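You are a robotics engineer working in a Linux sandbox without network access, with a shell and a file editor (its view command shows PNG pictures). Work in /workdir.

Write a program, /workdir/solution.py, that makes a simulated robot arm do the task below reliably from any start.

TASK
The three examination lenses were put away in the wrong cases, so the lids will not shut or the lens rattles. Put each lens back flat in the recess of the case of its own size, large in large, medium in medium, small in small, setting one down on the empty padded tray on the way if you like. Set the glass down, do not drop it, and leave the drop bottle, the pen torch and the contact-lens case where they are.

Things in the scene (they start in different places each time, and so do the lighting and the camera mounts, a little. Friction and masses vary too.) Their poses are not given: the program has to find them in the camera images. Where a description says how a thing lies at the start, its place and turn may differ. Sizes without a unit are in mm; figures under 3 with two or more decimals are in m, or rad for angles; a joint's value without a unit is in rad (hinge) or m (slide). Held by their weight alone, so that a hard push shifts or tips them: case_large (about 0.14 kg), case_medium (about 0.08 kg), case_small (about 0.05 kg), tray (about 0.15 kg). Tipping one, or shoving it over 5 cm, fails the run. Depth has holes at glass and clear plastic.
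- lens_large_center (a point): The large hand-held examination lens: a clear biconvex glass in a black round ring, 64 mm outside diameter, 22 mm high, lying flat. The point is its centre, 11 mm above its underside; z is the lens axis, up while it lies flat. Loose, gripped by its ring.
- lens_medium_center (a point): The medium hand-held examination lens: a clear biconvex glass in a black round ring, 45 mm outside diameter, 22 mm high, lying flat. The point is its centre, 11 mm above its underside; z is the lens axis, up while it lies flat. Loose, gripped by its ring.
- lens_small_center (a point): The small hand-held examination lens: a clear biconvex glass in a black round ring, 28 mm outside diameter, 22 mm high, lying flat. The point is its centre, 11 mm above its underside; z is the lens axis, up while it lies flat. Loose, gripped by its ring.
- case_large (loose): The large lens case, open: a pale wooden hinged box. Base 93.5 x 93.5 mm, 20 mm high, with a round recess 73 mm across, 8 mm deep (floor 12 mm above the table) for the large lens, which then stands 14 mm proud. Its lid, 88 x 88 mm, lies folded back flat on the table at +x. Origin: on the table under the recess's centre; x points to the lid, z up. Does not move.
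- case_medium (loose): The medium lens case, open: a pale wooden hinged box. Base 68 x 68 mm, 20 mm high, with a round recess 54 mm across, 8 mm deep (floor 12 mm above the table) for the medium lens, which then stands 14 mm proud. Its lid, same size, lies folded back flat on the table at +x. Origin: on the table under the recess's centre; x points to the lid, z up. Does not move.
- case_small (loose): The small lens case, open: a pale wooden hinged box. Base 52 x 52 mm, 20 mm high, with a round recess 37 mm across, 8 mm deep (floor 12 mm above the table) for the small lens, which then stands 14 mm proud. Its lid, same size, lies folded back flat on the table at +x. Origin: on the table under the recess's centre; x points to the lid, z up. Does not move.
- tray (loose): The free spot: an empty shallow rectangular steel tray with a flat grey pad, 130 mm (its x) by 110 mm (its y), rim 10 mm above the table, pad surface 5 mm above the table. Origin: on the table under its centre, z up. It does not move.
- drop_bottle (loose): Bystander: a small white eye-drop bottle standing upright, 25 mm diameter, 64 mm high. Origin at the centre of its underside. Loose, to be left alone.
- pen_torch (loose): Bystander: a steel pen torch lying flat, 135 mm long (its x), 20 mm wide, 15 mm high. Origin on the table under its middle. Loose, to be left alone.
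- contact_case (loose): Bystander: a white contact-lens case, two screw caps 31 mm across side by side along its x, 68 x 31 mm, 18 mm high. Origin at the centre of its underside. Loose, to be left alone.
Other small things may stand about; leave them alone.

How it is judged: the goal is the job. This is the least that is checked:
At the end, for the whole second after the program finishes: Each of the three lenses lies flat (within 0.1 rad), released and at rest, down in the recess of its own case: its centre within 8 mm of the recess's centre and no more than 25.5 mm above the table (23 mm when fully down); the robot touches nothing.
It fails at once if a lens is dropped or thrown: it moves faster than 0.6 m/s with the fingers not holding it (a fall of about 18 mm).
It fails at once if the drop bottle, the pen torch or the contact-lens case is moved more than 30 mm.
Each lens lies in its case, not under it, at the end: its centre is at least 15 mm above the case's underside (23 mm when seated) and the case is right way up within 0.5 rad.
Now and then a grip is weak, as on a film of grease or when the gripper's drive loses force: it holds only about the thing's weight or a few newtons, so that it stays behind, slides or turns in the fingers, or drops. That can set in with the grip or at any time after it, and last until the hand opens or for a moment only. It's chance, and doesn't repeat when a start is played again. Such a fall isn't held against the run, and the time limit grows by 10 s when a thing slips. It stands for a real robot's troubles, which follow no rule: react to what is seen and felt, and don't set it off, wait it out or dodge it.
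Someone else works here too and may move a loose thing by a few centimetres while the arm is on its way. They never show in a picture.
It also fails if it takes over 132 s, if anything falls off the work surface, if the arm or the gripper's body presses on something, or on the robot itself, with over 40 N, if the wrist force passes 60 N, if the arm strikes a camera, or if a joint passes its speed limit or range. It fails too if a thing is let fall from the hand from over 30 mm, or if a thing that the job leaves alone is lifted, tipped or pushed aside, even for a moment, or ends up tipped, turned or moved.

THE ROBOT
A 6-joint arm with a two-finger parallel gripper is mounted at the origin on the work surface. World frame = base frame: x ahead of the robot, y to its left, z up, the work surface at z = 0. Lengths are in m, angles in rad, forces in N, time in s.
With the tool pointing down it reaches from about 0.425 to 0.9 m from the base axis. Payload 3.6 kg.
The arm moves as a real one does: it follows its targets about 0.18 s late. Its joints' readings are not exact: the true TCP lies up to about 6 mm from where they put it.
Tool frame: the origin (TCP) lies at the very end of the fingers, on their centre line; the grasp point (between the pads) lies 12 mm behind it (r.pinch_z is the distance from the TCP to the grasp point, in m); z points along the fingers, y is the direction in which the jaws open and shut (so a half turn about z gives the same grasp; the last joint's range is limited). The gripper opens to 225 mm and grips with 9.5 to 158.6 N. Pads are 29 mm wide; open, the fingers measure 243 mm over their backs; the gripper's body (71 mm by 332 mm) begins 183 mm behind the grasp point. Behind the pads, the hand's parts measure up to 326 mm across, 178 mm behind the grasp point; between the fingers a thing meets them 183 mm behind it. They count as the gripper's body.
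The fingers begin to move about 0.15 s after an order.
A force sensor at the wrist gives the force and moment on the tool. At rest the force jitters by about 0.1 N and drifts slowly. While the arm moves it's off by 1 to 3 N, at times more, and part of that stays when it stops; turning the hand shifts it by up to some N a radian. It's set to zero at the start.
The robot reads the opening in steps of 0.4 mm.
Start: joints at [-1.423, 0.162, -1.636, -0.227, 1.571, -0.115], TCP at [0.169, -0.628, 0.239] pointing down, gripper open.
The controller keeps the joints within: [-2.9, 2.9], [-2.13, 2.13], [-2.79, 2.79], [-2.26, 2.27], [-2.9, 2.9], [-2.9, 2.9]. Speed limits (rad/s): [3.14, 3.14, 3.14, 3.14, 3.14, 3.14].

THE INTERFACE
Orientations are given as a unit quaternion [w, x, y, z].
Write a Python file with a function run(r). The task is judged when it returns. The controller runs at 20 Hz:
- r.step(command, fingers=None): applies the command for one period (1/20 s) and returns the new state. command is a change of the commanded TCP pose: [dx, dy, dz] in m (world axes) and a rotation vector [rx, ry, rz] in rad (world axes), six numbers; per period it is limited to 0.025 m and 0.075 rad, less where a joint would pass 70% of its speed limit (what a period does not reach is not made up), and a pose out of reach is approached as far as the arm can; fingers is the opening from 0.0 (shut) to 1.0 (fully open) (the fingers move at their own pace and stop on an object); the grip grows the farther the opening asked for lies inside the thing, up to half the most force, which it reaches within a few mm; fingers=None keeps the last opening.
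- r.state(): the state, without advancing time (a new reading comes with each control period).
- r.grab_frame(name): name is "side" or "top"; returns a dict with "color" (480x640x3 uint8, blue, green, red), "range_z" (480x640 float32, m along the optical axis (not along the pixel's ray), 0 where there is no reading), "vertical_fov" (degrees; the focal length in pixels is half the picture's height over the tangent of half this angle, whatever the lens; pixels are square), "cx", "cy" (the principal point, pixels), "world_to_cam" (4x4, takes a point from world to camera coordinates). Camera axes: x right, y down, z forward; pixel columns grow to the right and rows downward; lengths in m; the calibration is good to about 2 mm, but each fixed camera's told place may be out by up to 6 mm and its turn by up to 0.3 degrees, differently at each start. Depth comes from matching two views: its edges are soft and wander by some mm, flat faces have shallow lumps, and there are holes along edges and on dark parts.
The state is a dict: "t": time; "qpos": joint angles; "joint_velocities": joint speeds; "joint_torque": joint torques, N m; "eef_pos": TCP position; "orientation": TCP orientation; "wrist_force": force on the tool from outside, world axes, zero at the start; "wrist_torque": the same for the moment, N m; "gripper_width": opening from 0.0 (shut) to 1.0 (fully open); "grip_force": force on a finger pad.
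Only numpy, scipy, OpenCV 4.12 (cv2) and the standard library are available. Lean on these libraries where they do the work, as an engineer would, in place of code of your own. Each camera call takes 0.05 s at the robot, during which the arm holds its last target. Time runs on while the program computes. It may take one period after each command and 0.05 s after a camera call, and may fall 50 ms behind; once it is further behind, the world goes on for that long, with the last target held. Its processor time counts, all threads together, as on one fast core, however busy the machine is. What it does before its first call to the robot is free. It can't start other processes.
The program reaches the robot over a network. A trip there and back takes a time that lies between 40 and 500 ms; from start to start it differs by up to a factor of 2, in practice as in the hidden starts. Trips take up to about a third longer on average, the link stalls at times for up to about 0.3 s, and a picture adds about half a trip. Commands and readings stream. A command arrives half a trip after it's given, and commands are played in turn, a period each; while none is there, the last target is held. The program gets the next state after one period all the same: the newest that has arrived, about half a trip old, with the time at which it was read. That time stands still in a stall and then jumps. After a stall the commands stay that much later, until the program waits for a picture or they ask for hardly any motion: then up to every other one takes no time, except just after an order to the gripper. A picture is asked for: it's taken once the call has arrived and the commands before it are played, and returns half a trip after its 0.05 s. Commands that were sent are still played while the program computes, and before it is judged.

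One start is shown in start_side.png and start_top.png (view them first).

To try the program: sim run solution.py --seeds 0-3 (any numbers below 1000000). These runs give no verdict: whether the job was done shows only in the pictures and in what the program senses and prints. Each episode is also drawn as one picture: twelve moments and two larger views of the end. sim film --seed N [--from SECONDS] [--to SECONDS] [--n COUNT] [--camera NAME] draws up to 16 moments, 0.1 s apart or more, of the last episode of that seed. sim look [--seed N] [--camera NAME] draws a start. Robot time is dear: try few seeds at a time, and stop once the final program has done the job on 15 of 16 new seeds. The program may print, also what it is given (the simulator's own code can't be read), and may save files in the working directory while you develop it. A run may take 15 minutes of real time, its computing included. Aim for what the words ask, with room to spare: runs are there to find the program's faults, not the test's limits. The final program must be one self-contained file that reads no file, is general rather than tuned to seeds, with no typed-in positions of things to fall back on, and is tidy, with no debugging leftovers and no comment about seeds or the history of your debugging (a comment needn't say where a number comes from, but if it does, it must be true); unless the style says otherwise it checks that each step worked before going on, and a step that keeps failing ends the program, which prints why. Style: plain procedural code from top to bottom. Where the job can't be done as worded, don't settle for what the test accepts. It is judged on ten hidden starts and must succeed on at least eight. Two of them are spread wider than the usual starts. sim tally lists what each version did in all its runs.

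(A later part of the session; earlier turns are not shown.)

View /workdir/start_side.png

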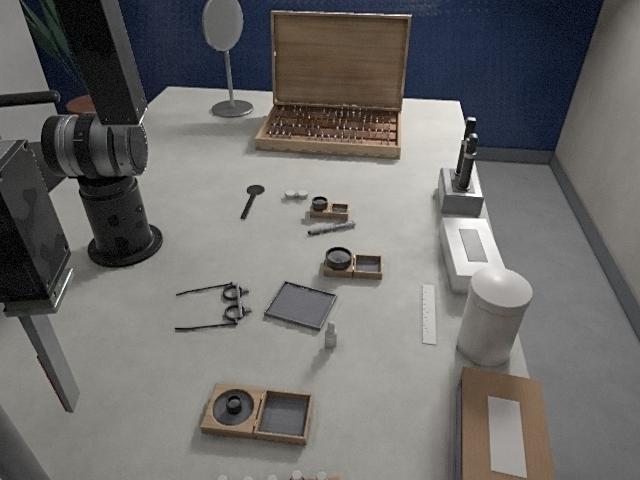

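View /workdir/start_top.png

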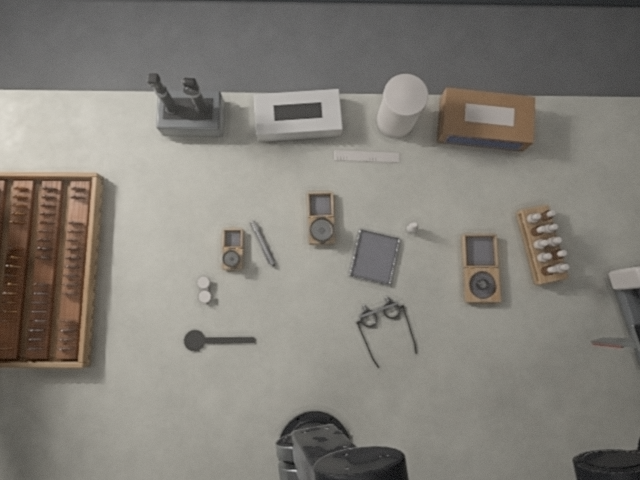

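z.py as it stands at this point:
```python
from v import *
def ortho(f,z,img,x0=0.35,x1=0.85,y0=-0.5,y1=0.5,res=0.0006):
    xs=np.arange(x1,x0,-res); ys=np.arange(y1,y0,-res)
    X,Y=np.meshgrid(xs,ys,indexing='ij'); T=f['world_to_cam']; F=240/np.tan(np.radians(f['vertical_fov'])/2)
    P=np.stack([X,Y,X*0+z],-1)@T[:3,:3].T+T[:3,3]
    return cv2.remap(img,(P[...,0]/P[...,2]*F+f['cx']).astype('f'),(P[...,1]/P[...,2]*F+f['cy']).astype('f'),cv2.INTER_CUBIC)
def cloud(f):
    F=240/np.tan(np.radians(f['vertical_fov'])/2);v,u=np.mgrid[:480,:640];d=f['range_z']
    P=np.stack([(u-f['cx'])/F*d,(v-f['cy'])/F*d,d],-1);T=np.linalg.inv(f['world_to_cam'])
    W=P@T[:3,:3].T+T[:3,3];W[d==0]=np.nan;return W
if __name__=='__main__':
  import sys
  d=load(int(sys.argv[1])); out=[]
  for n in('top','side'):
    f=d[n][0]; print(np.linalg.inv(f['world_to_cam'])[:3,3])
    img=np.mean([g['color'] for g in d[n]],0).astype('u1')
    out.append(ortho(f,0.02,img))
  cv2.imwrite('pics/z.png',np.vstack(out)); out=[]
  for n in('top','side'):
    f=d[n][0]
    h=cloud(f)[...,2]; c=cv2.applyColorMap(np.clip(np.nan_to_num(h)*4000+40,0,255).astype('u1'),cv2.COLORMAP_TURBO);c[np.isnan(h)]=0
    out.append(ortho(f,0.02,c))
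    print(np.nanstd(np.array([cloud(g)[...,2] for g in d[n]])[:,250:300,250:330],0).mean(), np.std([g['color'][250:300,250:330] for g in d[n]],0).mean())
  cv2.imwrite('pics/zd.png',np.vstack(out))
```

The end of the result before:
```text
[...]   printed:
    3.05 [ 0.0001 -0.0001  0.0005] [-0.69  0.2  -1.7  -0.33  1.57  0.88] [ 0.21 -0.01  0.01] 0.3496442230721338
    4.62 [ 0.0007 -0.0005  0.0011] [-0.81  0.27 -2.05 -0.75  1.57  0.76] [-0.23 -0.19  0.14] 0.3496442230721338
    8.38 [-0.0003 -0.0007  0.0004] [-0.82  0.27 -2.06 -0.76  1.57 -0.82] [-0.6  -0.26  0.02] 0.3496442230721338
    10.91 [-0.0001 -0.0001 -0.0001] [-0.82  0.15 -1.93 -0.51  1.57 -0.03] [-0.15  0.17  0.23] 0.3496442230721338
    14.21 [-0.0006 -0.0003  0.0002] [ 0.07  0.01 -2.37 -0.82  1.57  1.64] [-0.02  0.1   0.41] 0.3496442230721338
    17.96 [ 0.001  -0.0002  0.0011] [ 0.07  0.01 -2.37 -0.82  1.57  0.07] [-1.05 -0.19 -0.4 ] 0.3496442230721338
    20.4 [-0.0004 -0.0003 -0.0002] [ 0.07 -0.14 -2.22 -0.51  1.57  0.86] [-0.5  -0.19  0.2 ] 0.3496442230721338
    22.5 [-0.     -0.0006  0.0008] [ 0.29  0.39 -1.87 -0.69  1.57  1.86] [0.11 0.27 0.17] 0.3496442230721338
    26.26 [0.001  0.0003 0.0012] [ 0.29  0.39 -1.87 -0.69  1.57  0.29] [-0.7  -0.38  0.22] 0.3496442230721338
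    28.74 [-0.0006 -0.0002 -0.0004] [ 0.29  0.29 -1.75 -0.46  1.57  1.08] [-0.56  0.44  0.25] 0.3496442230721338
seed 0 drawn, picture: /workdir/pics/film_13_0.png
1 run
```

```bash
cd /workdir; python3 -c "
import pickle,cv2,numpy as np
fr,log=pickle.load(open('ex/e1.pkl','rb'))
cv2.imwrite('pics/e.png',np.vstack([np.hstack([fr[i][0]['color'],fr[i+1][0]['color'],fr[i][1]['color'],fr[i+1][1]['color']]) for i in (0,2,4)]))"
```

View /workdir/pics/e.png

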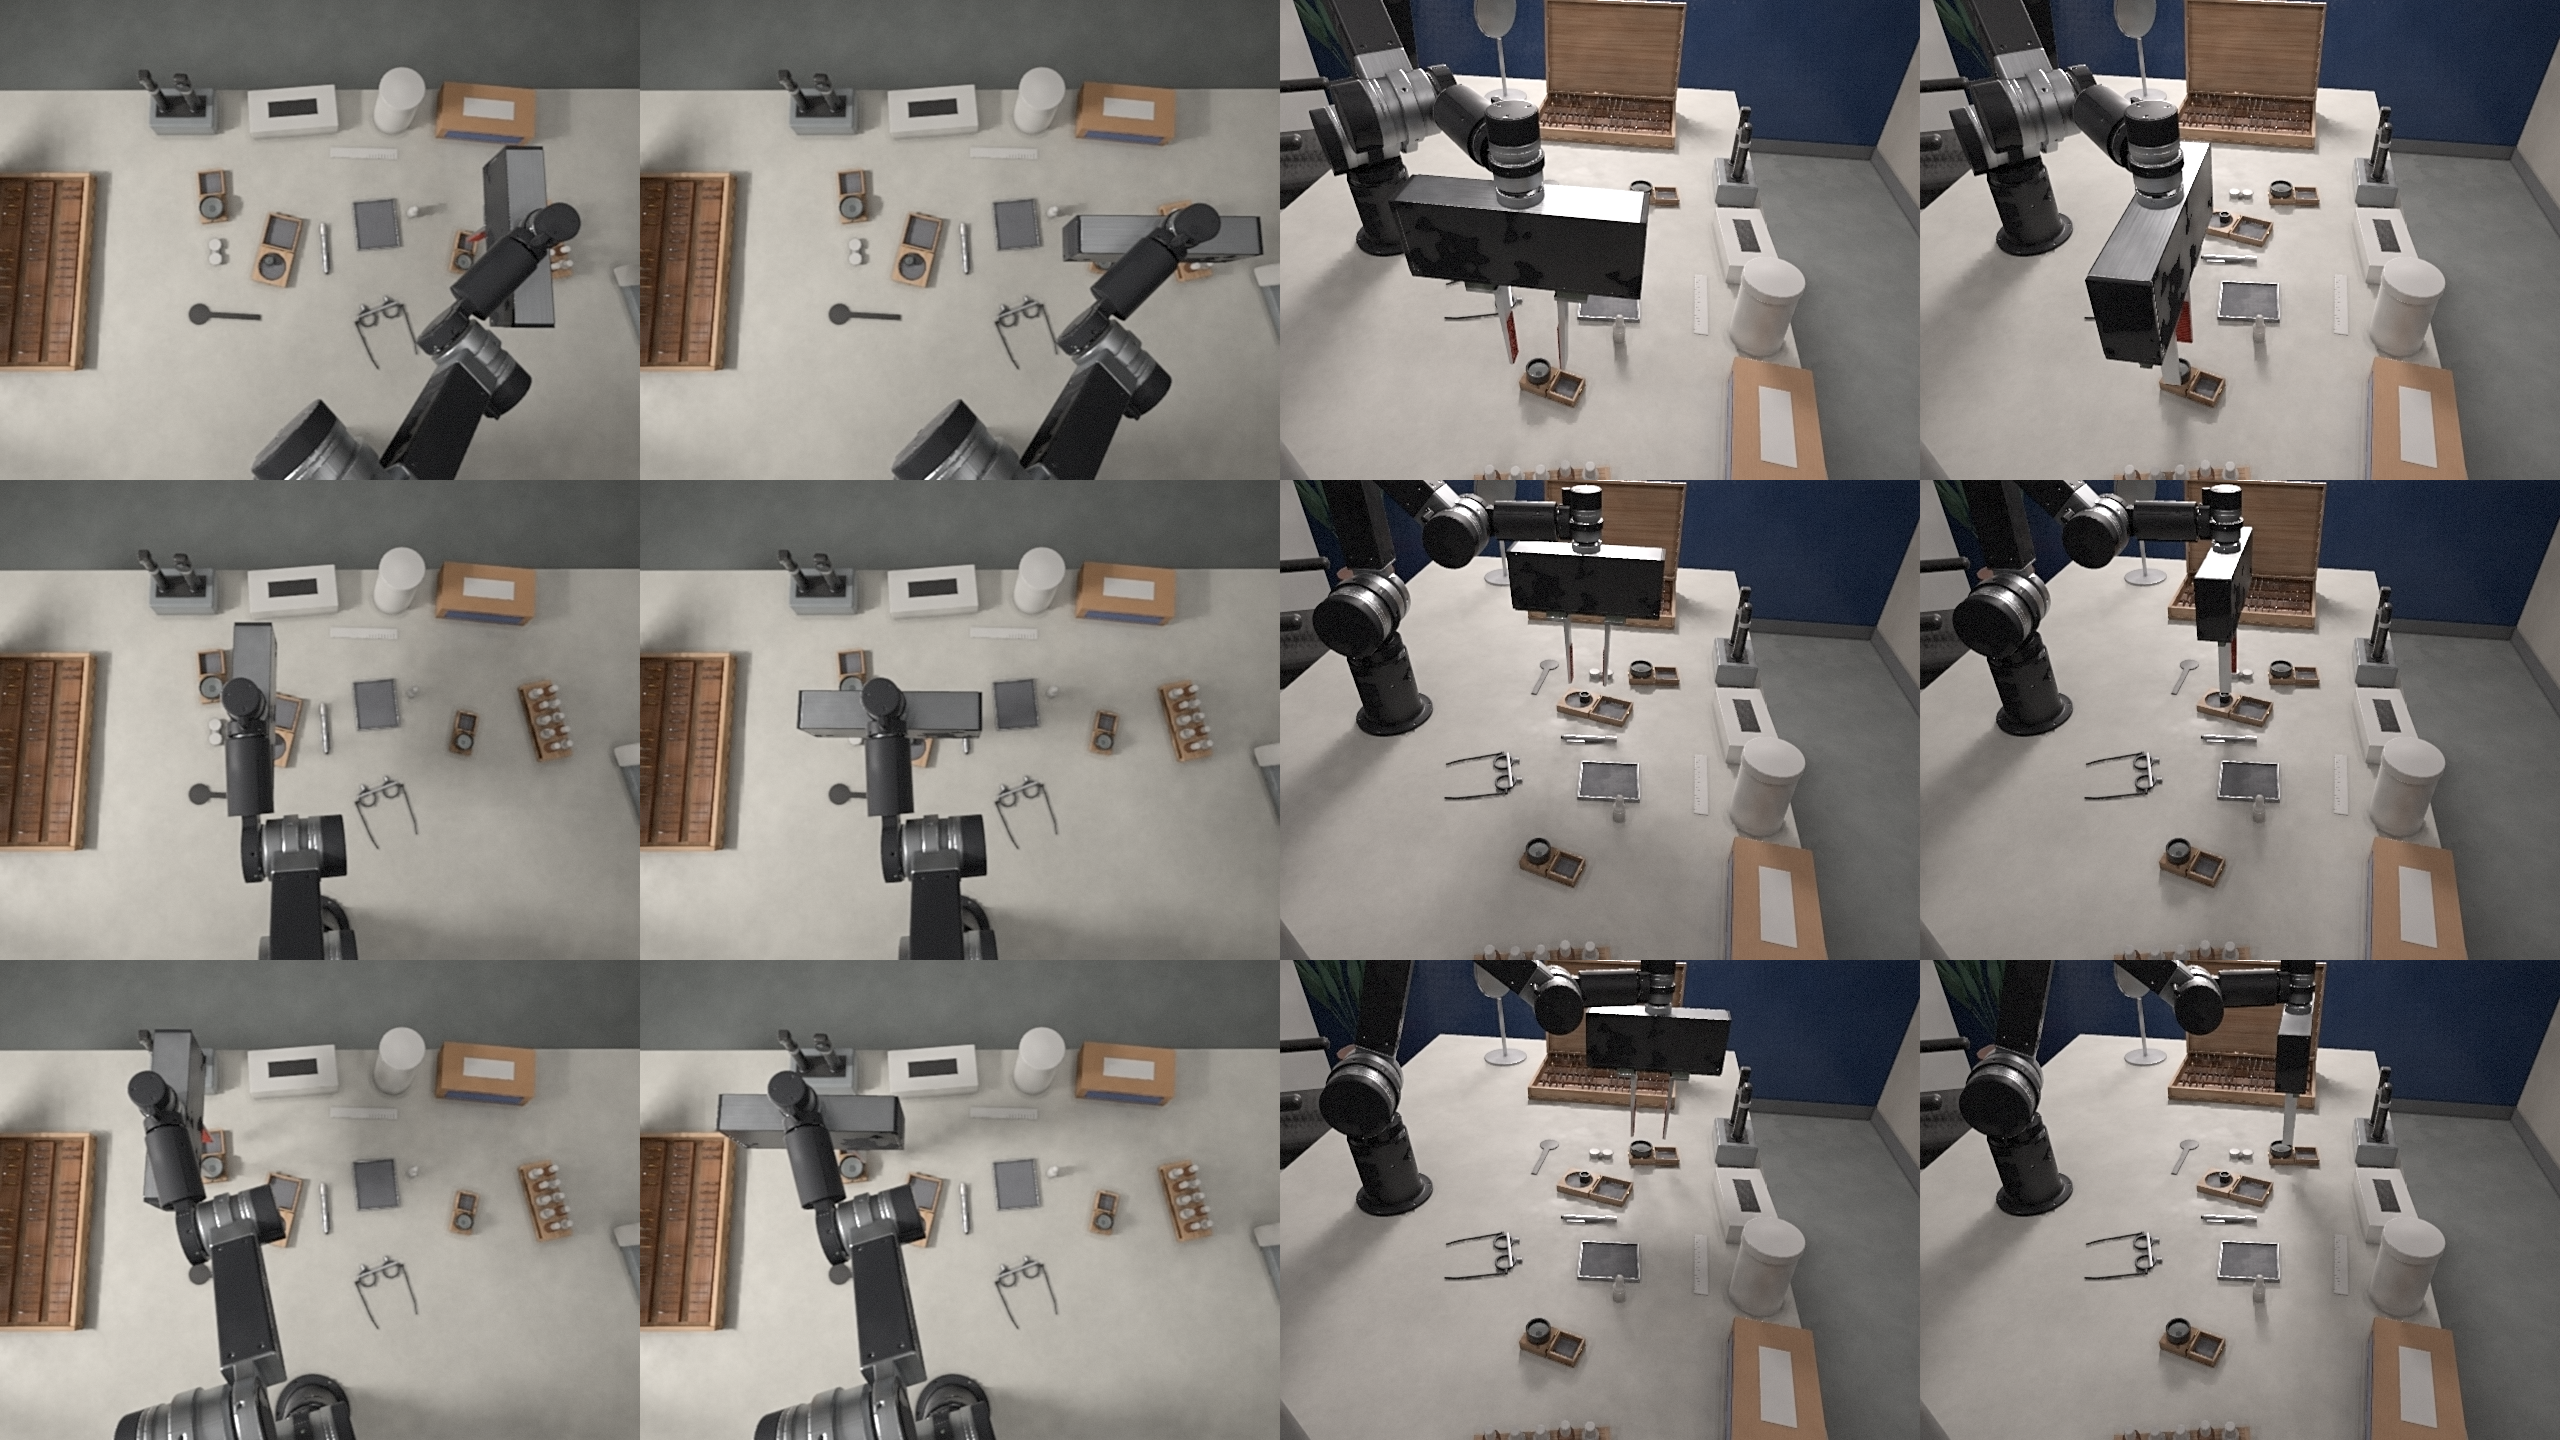

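```bash
cd /workdir; cat > w.py <<'E'
from z import *
rows=[]
for k,cs in [(0,[(0.613,.261),(.468,-.383),(.46,.11)]),(4,[(.603,-.309),(.538,-.05),(.527,.396)]),(6,[(.571,-.006),(.565,-.139),(.39,-.3)]),(5,[(.612,-.291),(.56,.006),(.532,.447)])]:
    f=load(k)['top'][0]; c=f['color'].astype('f'); c/=np.median(c[170:330,130:500].reshape(-1,3),0)
    w=(c[...,2]-c[...,0])/(c.sum(2)+.1)*3; w2=c[...,2]-c[...,0]
    row=[]
    for x,y in cs:
        a=dict(x0=x-.06,x1=x+.15,y0=y-.07,y1=y+.07,res=.0006)
        col=f['color'].copy()
        row+= [ortho(f,.02,col,**a)[:349,:232],cv2.cvtColor(np.clip(ortho(f,.02,w,**a)*300+30,0,255).astype('u1'),8)[:349,:232],cv2.cvtColor(np.clip(ortho(f,.02,w2,**a)*400+30,0,255).astype('u1'),8)[:349,:232]]
    rows.append(np.hstack(row))
cv2.imwrite('pics/w.png',np.vstack(rows))
E
python3 w.py
cat > ex2.py <<'E'
import pickle, numpy as np
from scipy.spatial.transform import Rotation as R
def run(r):
    s=r.state(); pos=s['eef_pos'].copy(); q=s['orientation']; rot=R.from_quat(q,scalar_first=True)
    log=[];fr=[]
    def st(c,g=None):
        s=r.step(c,g); log.append((pos.copy(),s)); return s
    def go(p,yaw=np.pi,g=None,v=0.35,wait=8):
        nonlocal pos,rot
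        t=R.from_matrix(np.column_stack([[-np.sin(yaw),np.cos(yaw),0],[np.cos(yaw),np.sin(yaw),0],[0,0,-1]]))
        rv=(t*rot.inv()).as_rotvec(); d=np.array(p)-pos
        n=int(max(np.linalg.norm(d)/v,np.linalg.norm(rv)/0.9)*20*1.5)+8
        u=np.linspace(0,1,n+1);w=np.diff(u*u*(3-2*u))
        for a in w: pos=pos+d*a; st(np.r_[d*a,rv*a],g)
        rot=t
        for i in range(wait): st(np.zeros(6))
    def touch(v=.0004):
        nonlocal pos
        f0=r.state()['wrist_force'][2]; n=len(log)
        for i in range(80):
            pos=pos-[0,0,v]; s=st([0,0,-v,0,0,0])
            if s['wrist_force'][2]-f0>3: break
        for i in range(8): s=st(np.zeros(6))
        print('touch',pos.round(4),[(round(p[2]*1e3,1),round(s['eef_pos'][2]*1e3,2),round(s['wrist_force'][2]-f0,1)) for p,s in log[-16:]])
    def snap(): fr.append((r.grab_frame('top'),r.grab_frame('side'),r.state()))
    go([.6,-.36,.1],g=0.1)
    for p in [(.62,-.38),(.68,.05),(.44,-.07),(.5,.37)]:
        go([*p,.09],wait=0);go([*p,.01]);touch();go([*p,.09],wait=0)
    go([.613,.261,.09],g=.42);snap();go([.613,.261,.031])
    n=len(log)
    for i in range(30): st(np.zeros(6),max(.42-i*.02,.26))
    print([(round(s['gripper_width']*225,1),round(s['grip_force'],1)) for p,s in log[n:]])
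    snap()
    for p in [(.613,.261),(.55,.42),(.55,.33),(.5,.25),(.55,-.25),(.55,-.33),(.55,-.42)]:
        go([*p,.1]);snap()
    go([.565,-.175,.1],wait=0);go([.565,-.175,.028]);touch();snap()
    for i in range(12): st(np.zeros(6),.42)
    go([.565,-.175,.1],wait=0);go([.565,-.35,.1]);snap()
    pickle.dump((fr,log),open('ex/e2.pkl','wb'))
E
sim run ex2.py --seeds 0 | sed 's/np.float64//g'
```

View /workdir/pics/w.png

```text
seed 0: stopped at 6.77 s: the force at the wrist passed 60 N (6.77 s)
  peaks (forces smoothed over 0.04 s; joint_speed as a share of its limit): {'wrist_N': 60.41, 'joint_speed': 0.19}
seed 0 drawn, picture: /workdir/pics/film_14_0.png
1 run
```

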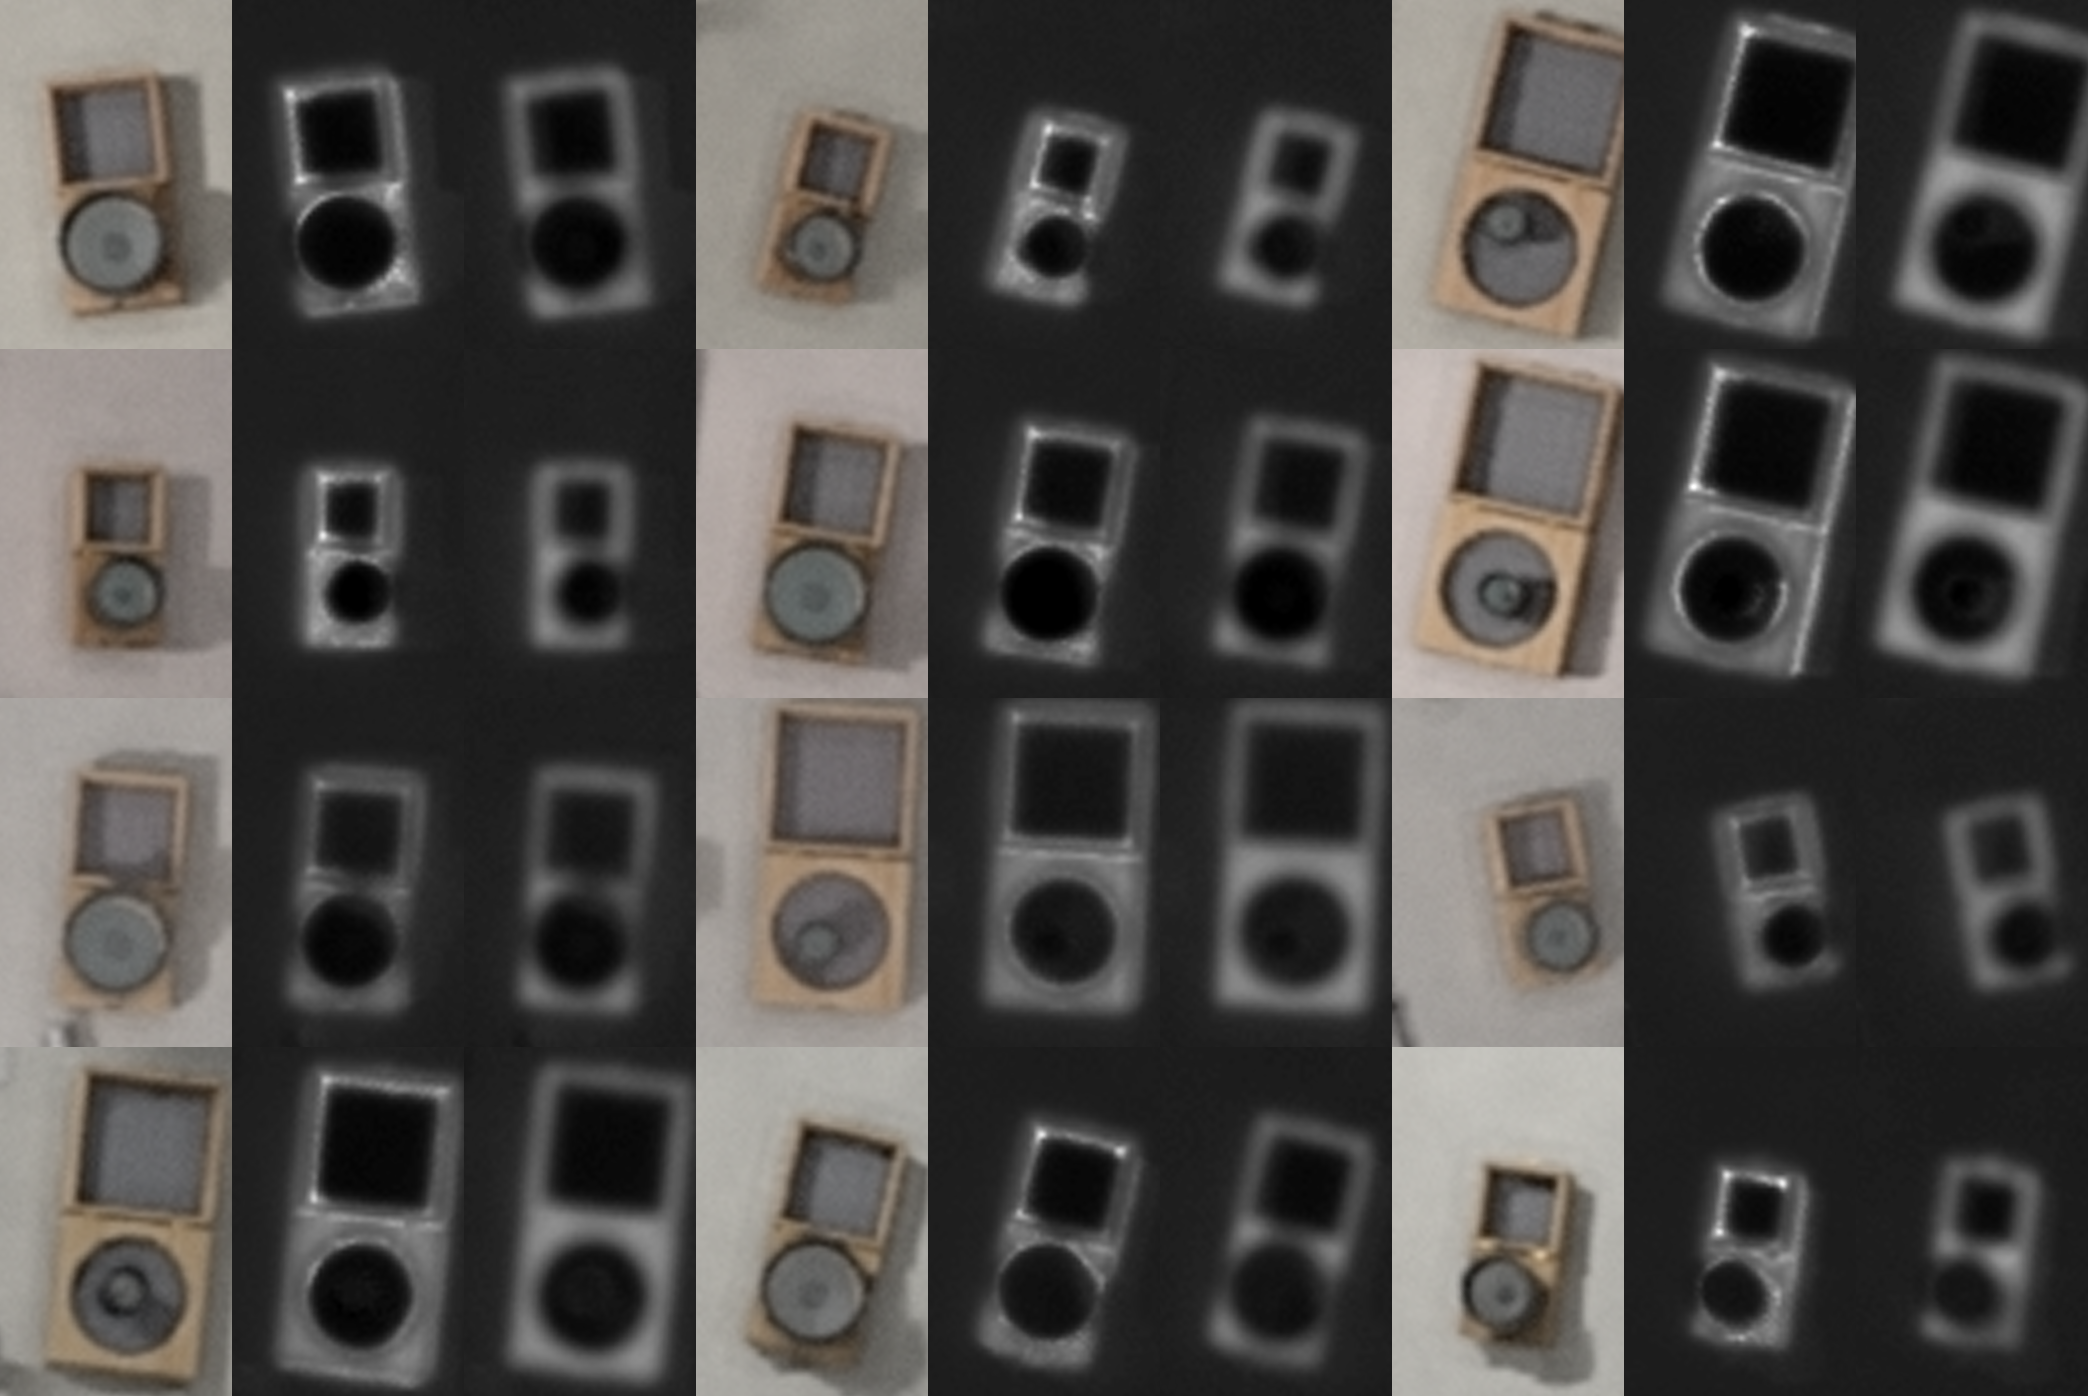

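```bash
cd /workdir; python3 - <<'E'
s=open('ex2.py').read()
a=s.index("    def touch");b=s.index("    def snap")
s=s[:a]+'''    def touch(v=.00015):
        nonlocal pos
        f0=r.state()['wrist_force'][2]; n=len(log)
        for i in range(140):
            pos=pos-[0,0,v]; s=st([0,0,-v,0,0,0])
            if s['wrist_force'][2]-f0>2: break
        pos=pos+[0,0,.002]; st([0,0,.002,0,0,0])
        for i in range(8): s=st(np.zeros(6))
        print('touch',pos.round(4),[(round(s['t'],2),round(p[2]*1e3,1),round(s['eef_pos'][2]*1e3,2),round(s['wrist_force'][2]-f0,1)) for p,s in log[-15:]],flush=True)
'''+s[b:]
s=s.replace("go([*p,.01]);touch()","go([*p,.007]);touch()").replace("go([.565,-.175,.028]);touch()","go([.565,-.175,.023]);touch(.0003)")
open('ex2.py','w').write(s)
E
sim film --seed 0 --from 4 --to 6.7 --n 4 --camera side; sim run ex2.py --seeds 0 | sed 's/np.float64//g'
```

```text
picture: /workdir/pics/part_0_0.png
seed 0: stopped at 23.88 s: the force at the wrist passed 60 N (23.88 s)
  peaks (forces smoothed over 0.04 s; joint_speed as a share of its limit): {'wrist_N': 60.14, 'joint_speed': 0.24}
  printed:
    touch [ 0.62   -0.38   -0.0015] [(7.92, (-2.7), (-1.41), (0.3)), (7.96, (-2.9), (-1.54), (0.2)), (8.02, (-3.0), (-1.71), (0.4)), (8.07, (-3.2), (-1.86), (0.4)), (8.1, (-3.3), (-1.96), (0.5)), (8.16, (-3.5), (-2.11), (4.0)), (8.22, (-1.5), (-2.12), (8.4)), (8.26, (-1.5), (-2.13), (11.1)), (8.31, (-1.5), (-2.14), (14.1)), (8.36, (-1.5), (-2.15), (14.8)), (8.42, (-1.5), (-2.14), (14.6)), (8.46, (-1.5), (-2.15), (14.6)), (8.5, (-1.5), (-2.14), (14.6)), (8.52, (-1.5), (-2.14), (14.5)), (8.62, (-1.5), (-2.14), (14.7))]
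    touch [ 0.68    0.05   -0.0015] [(16.01, (-2.7), (-1.41), (-0.0)), (16.07, (-2.9), (-1.58), (-0.3)), (16.11, (-3.0), (-1.71), (-0.2)), (16.17, (-3.2), (-1.88), (-0.1)), (16.22, (-3.3), (-2.03), (0.6)), (16.26, (-3.5), (-2.07), (6.5)), (16.31, (-1.5), (-2.08), (10.1)), (16.36, (-1.5), (-2.1), (13.6)), (16.4, (-1.5), (-2.1), (16.4)), (16.4, (-1.5), (-2.1), (16.4)), (16.52, (-1.5), (-2.1), (17.0)), (16.57, (-1.5), (-2.1), (16.8)), (16.59, (-1.5), (-2.1), (16.7)), (16.66, (-1.5), (-2.1), (16.8)), (16.72, (-1.5), (-2.1), (16.9))]
seed 0 drawn, picture: /workdir/pics/film_15_0.png
1 run
```

```bash
cd /workdir; python3 - <<'E'
s=open('ex2.py').read()
a=s.index("    def touch");b=s.index("    def snap")
s=s[:a]+'''    def touch(v=.00015):
        nonlocal pos
        f0=r.state()['wrist_force'][2]; n=len(log); tl=-1
        for i in range(240):
            s=r.state(); w=v if s['t']>tl else 0; tl=s['t']
            pos=pos-[0,0,w]; s=st([0,0,-w,0,0,0])
            if s['wrist_force'][2]-f0>1.5: break
        pos=pos+[0,0,.006]; st([0,0,.006,0,0,0])
        for i in range(10): s=st(np.zeros(6))
        print('touch',pos.round(4),[(round(s['t'],2),round(p[2]*1e3,1),round(s['eef_pos'][2]*1e3,2),round(s['wrist_force'][2]-f0,1)) for p,s in log[-15:]],flush=True)
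'''+s[b:]
s=s.replace("[(.62,-.38),(.68,.05),(.44,-.07),(.5,.37)]","[(.45,-.03),(.5,.37)]").replace("go([*p,.007]);touch()","go([*p,.001]);touch(.00005)")
s=s.replace("max(.42-i*.02,.26))","max(.42-i*.015,.284-max(i-10,0)*.0004))").replace("range(30)","range(50)").replace("touch(.0003)","touch(.00015)").replace("-.175,.023]","-.175,.019]")
open('ex2.py','w').write(s)
E
sim run ex2.py --seeds 0 | sed 's/np.float64//g'
```

```text
seed 0: stopped at 6.12 s: the force at the wrist passed 60 N (6.12 s)
  peaks (forces smoothed over 0.04 s; joint_speed as a share of its limit): {'wrist_N': 60.14, 'joint_speed': 0.26}
seed 0 drawn, picture: /workdir/pics/film_16_0.png
1 run
```

View /workdir/pics/film_16_0.png

View /workdir/pics/film_15_0.png

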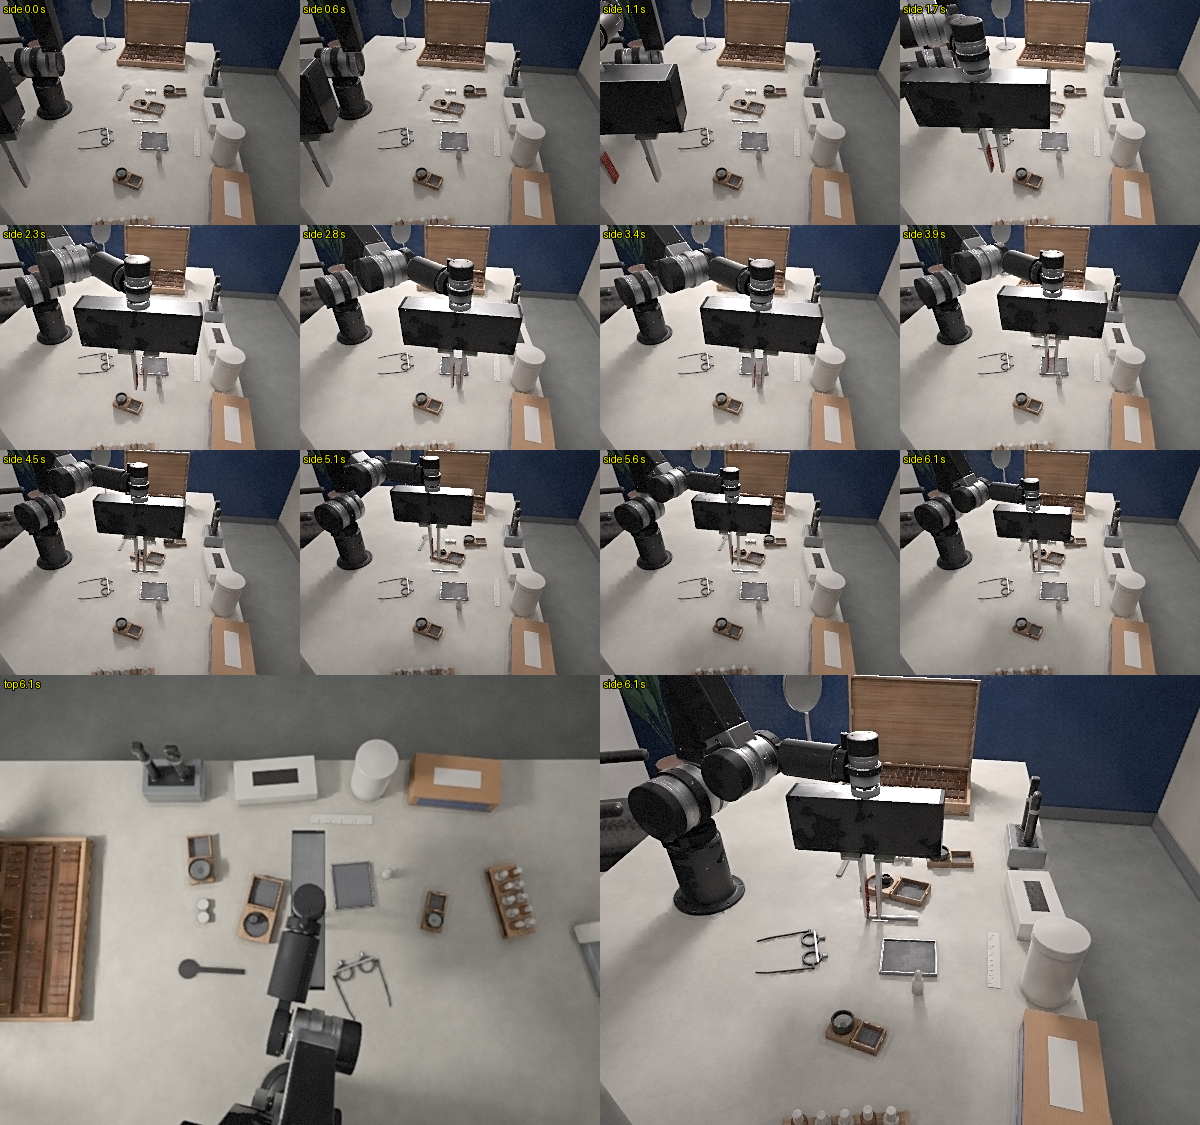

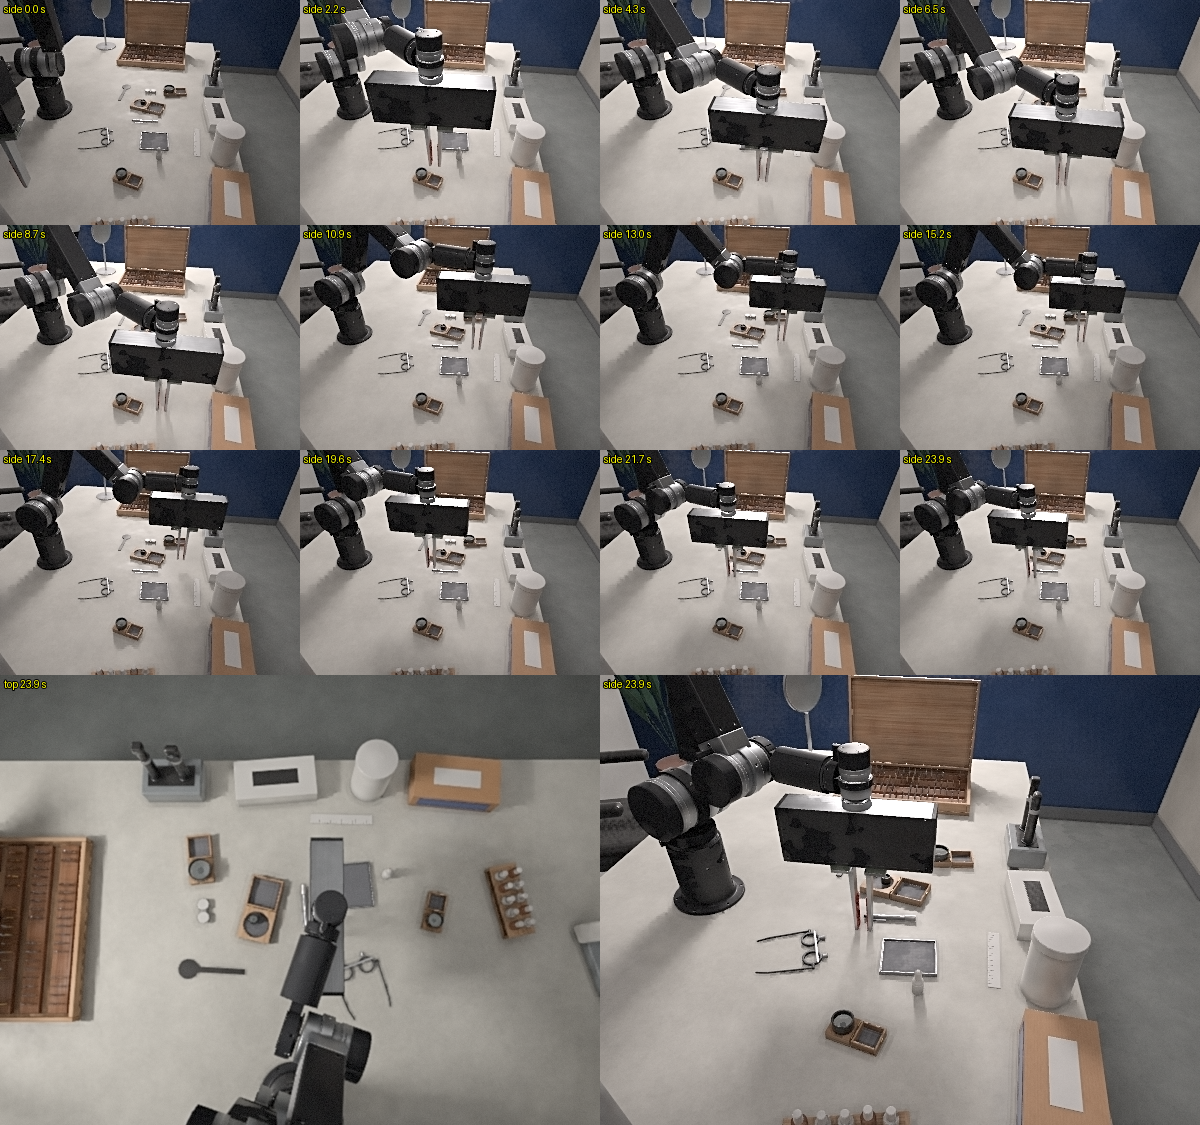

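```bash
cd /workdir; sed -i 's/(.45,-.03),(.5,.37)/(.44,-.07)/; s/go(\[\*p,.001\])/go([*p,.002])/' ex2.py; sim run ex2.py --seeds 0 | sed 's/np.float64//g'
```

```text
seed 0: ran (39.51 s, 0.1 s of it while the program computed)
  peaks (forces smoothed over 0.04 s; joint_speed as a share of its limit): {'wrist_N': 14.56, 'joint_speed': 0.26}
  printed:
    touch [ 0.44   -0.07    0.0035] [(10.41, (-2.4), (-1.61), (0.1)), (10.46, (-2.4), (-1.66), (0.1)), (10.49, (-2.5), (-1.69), (-0.1)), (10.57, (-2.5), (-1.73), (5.0)), (10.62, (3.5), (-1.74), (8.5)), (10.65, (3.5), (-1.75), (10.4)), (10.71, (3.5), (-1.75), (13.4)), (10.77, (3.5), (-1.72), (6.1)), (10.82, (3.5), (-1.37), (0.5)), (10.87, (3.5), (-1.31), (-0.2)), (10.92, (3.5), (-1.19), (-0.7)), (10.97, (3.5), (-0.78), (-1.2)), (11.02, (3.5), (0.1), (-0.4)), (11.07, (3.5), (1.01), (-0.3)), (11.11, (3.5), (1.64), (-0.4))]
    [(94.5, 0.0), (94.5, 0.0), (94.5, 0.0), (94.5, 0.0), (94.5, 0.0), (94.1, 0.0), (92.7, 0.0), (88.7, 0.0), (86.6, 0.0), (82.6, 0.1), (78.7, 0.2), (75.4, 0.2), (72.6, 0.2), (69.0, 0.2), (67.5, 0.2), (64.7, 0.2), (63.9, 0.2), (63.9, 1.9), (63.9, 4.9), (63.9, 5.3), (63.6, 7.3), (63.6, 9.0), (63.6, 10.7), (63.6, 12.5), (63.6, 14.4), (63.6, 15.4), (63.6, 17.4), (63.2, 20.2), (63.2, 22.2), (63.2, 24.2), (63.2, 25.0), (63.2, 27.3), (63.2, 29.5), (63.2, 31.8), (63.2, 33.8), (63.2, 36.5), (62.9, 40.0), (62.9, 41.3), (62.9, 44.9), (62.9, 46.2), (62.9, 48.7), (62.9, 52.4), (62.9, 55.0), (62.9, 57.5), (62.9, 60.1), (62.9, 62.7), (62.9, 63.9), (62.5, 66.3), (62.5, 69.1), (62.5, 73.1)]
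    touch [ 0.565  -0.175   0.0246] [(33.74, (19.0), (25.08), (0.0)), (33.79, (18.9), (23.42), (1.5)), (33.83, (18.7), (22.5), (1.4)), (33.88, (18.6), (21.73), (1.8)), (33.94, (24.6), (21.08), (1.7)), (33.98, (24.6), (20.78), (1.6)), (34.03, (24.6), (20.31), (1.8)), (34.09, (24.6), (20.23), (2.9)), (34.14, (24.6), (20.15), (3.0)), (34.19, (24.6), (19.72), (0.6)), (34.24, (24.6), (19.6), (1.2)), (34.29, (24.6), (19.85), (1.4)), (34.33, (24.6), (20.12), (1.2)), (34.39, (24.6), (20.71), (0.3)), (34.39, (24.6), (20.71), (0.3))]
seed 0 drawn, picture: /workdir/pics/film_17_0.png
1 run
```

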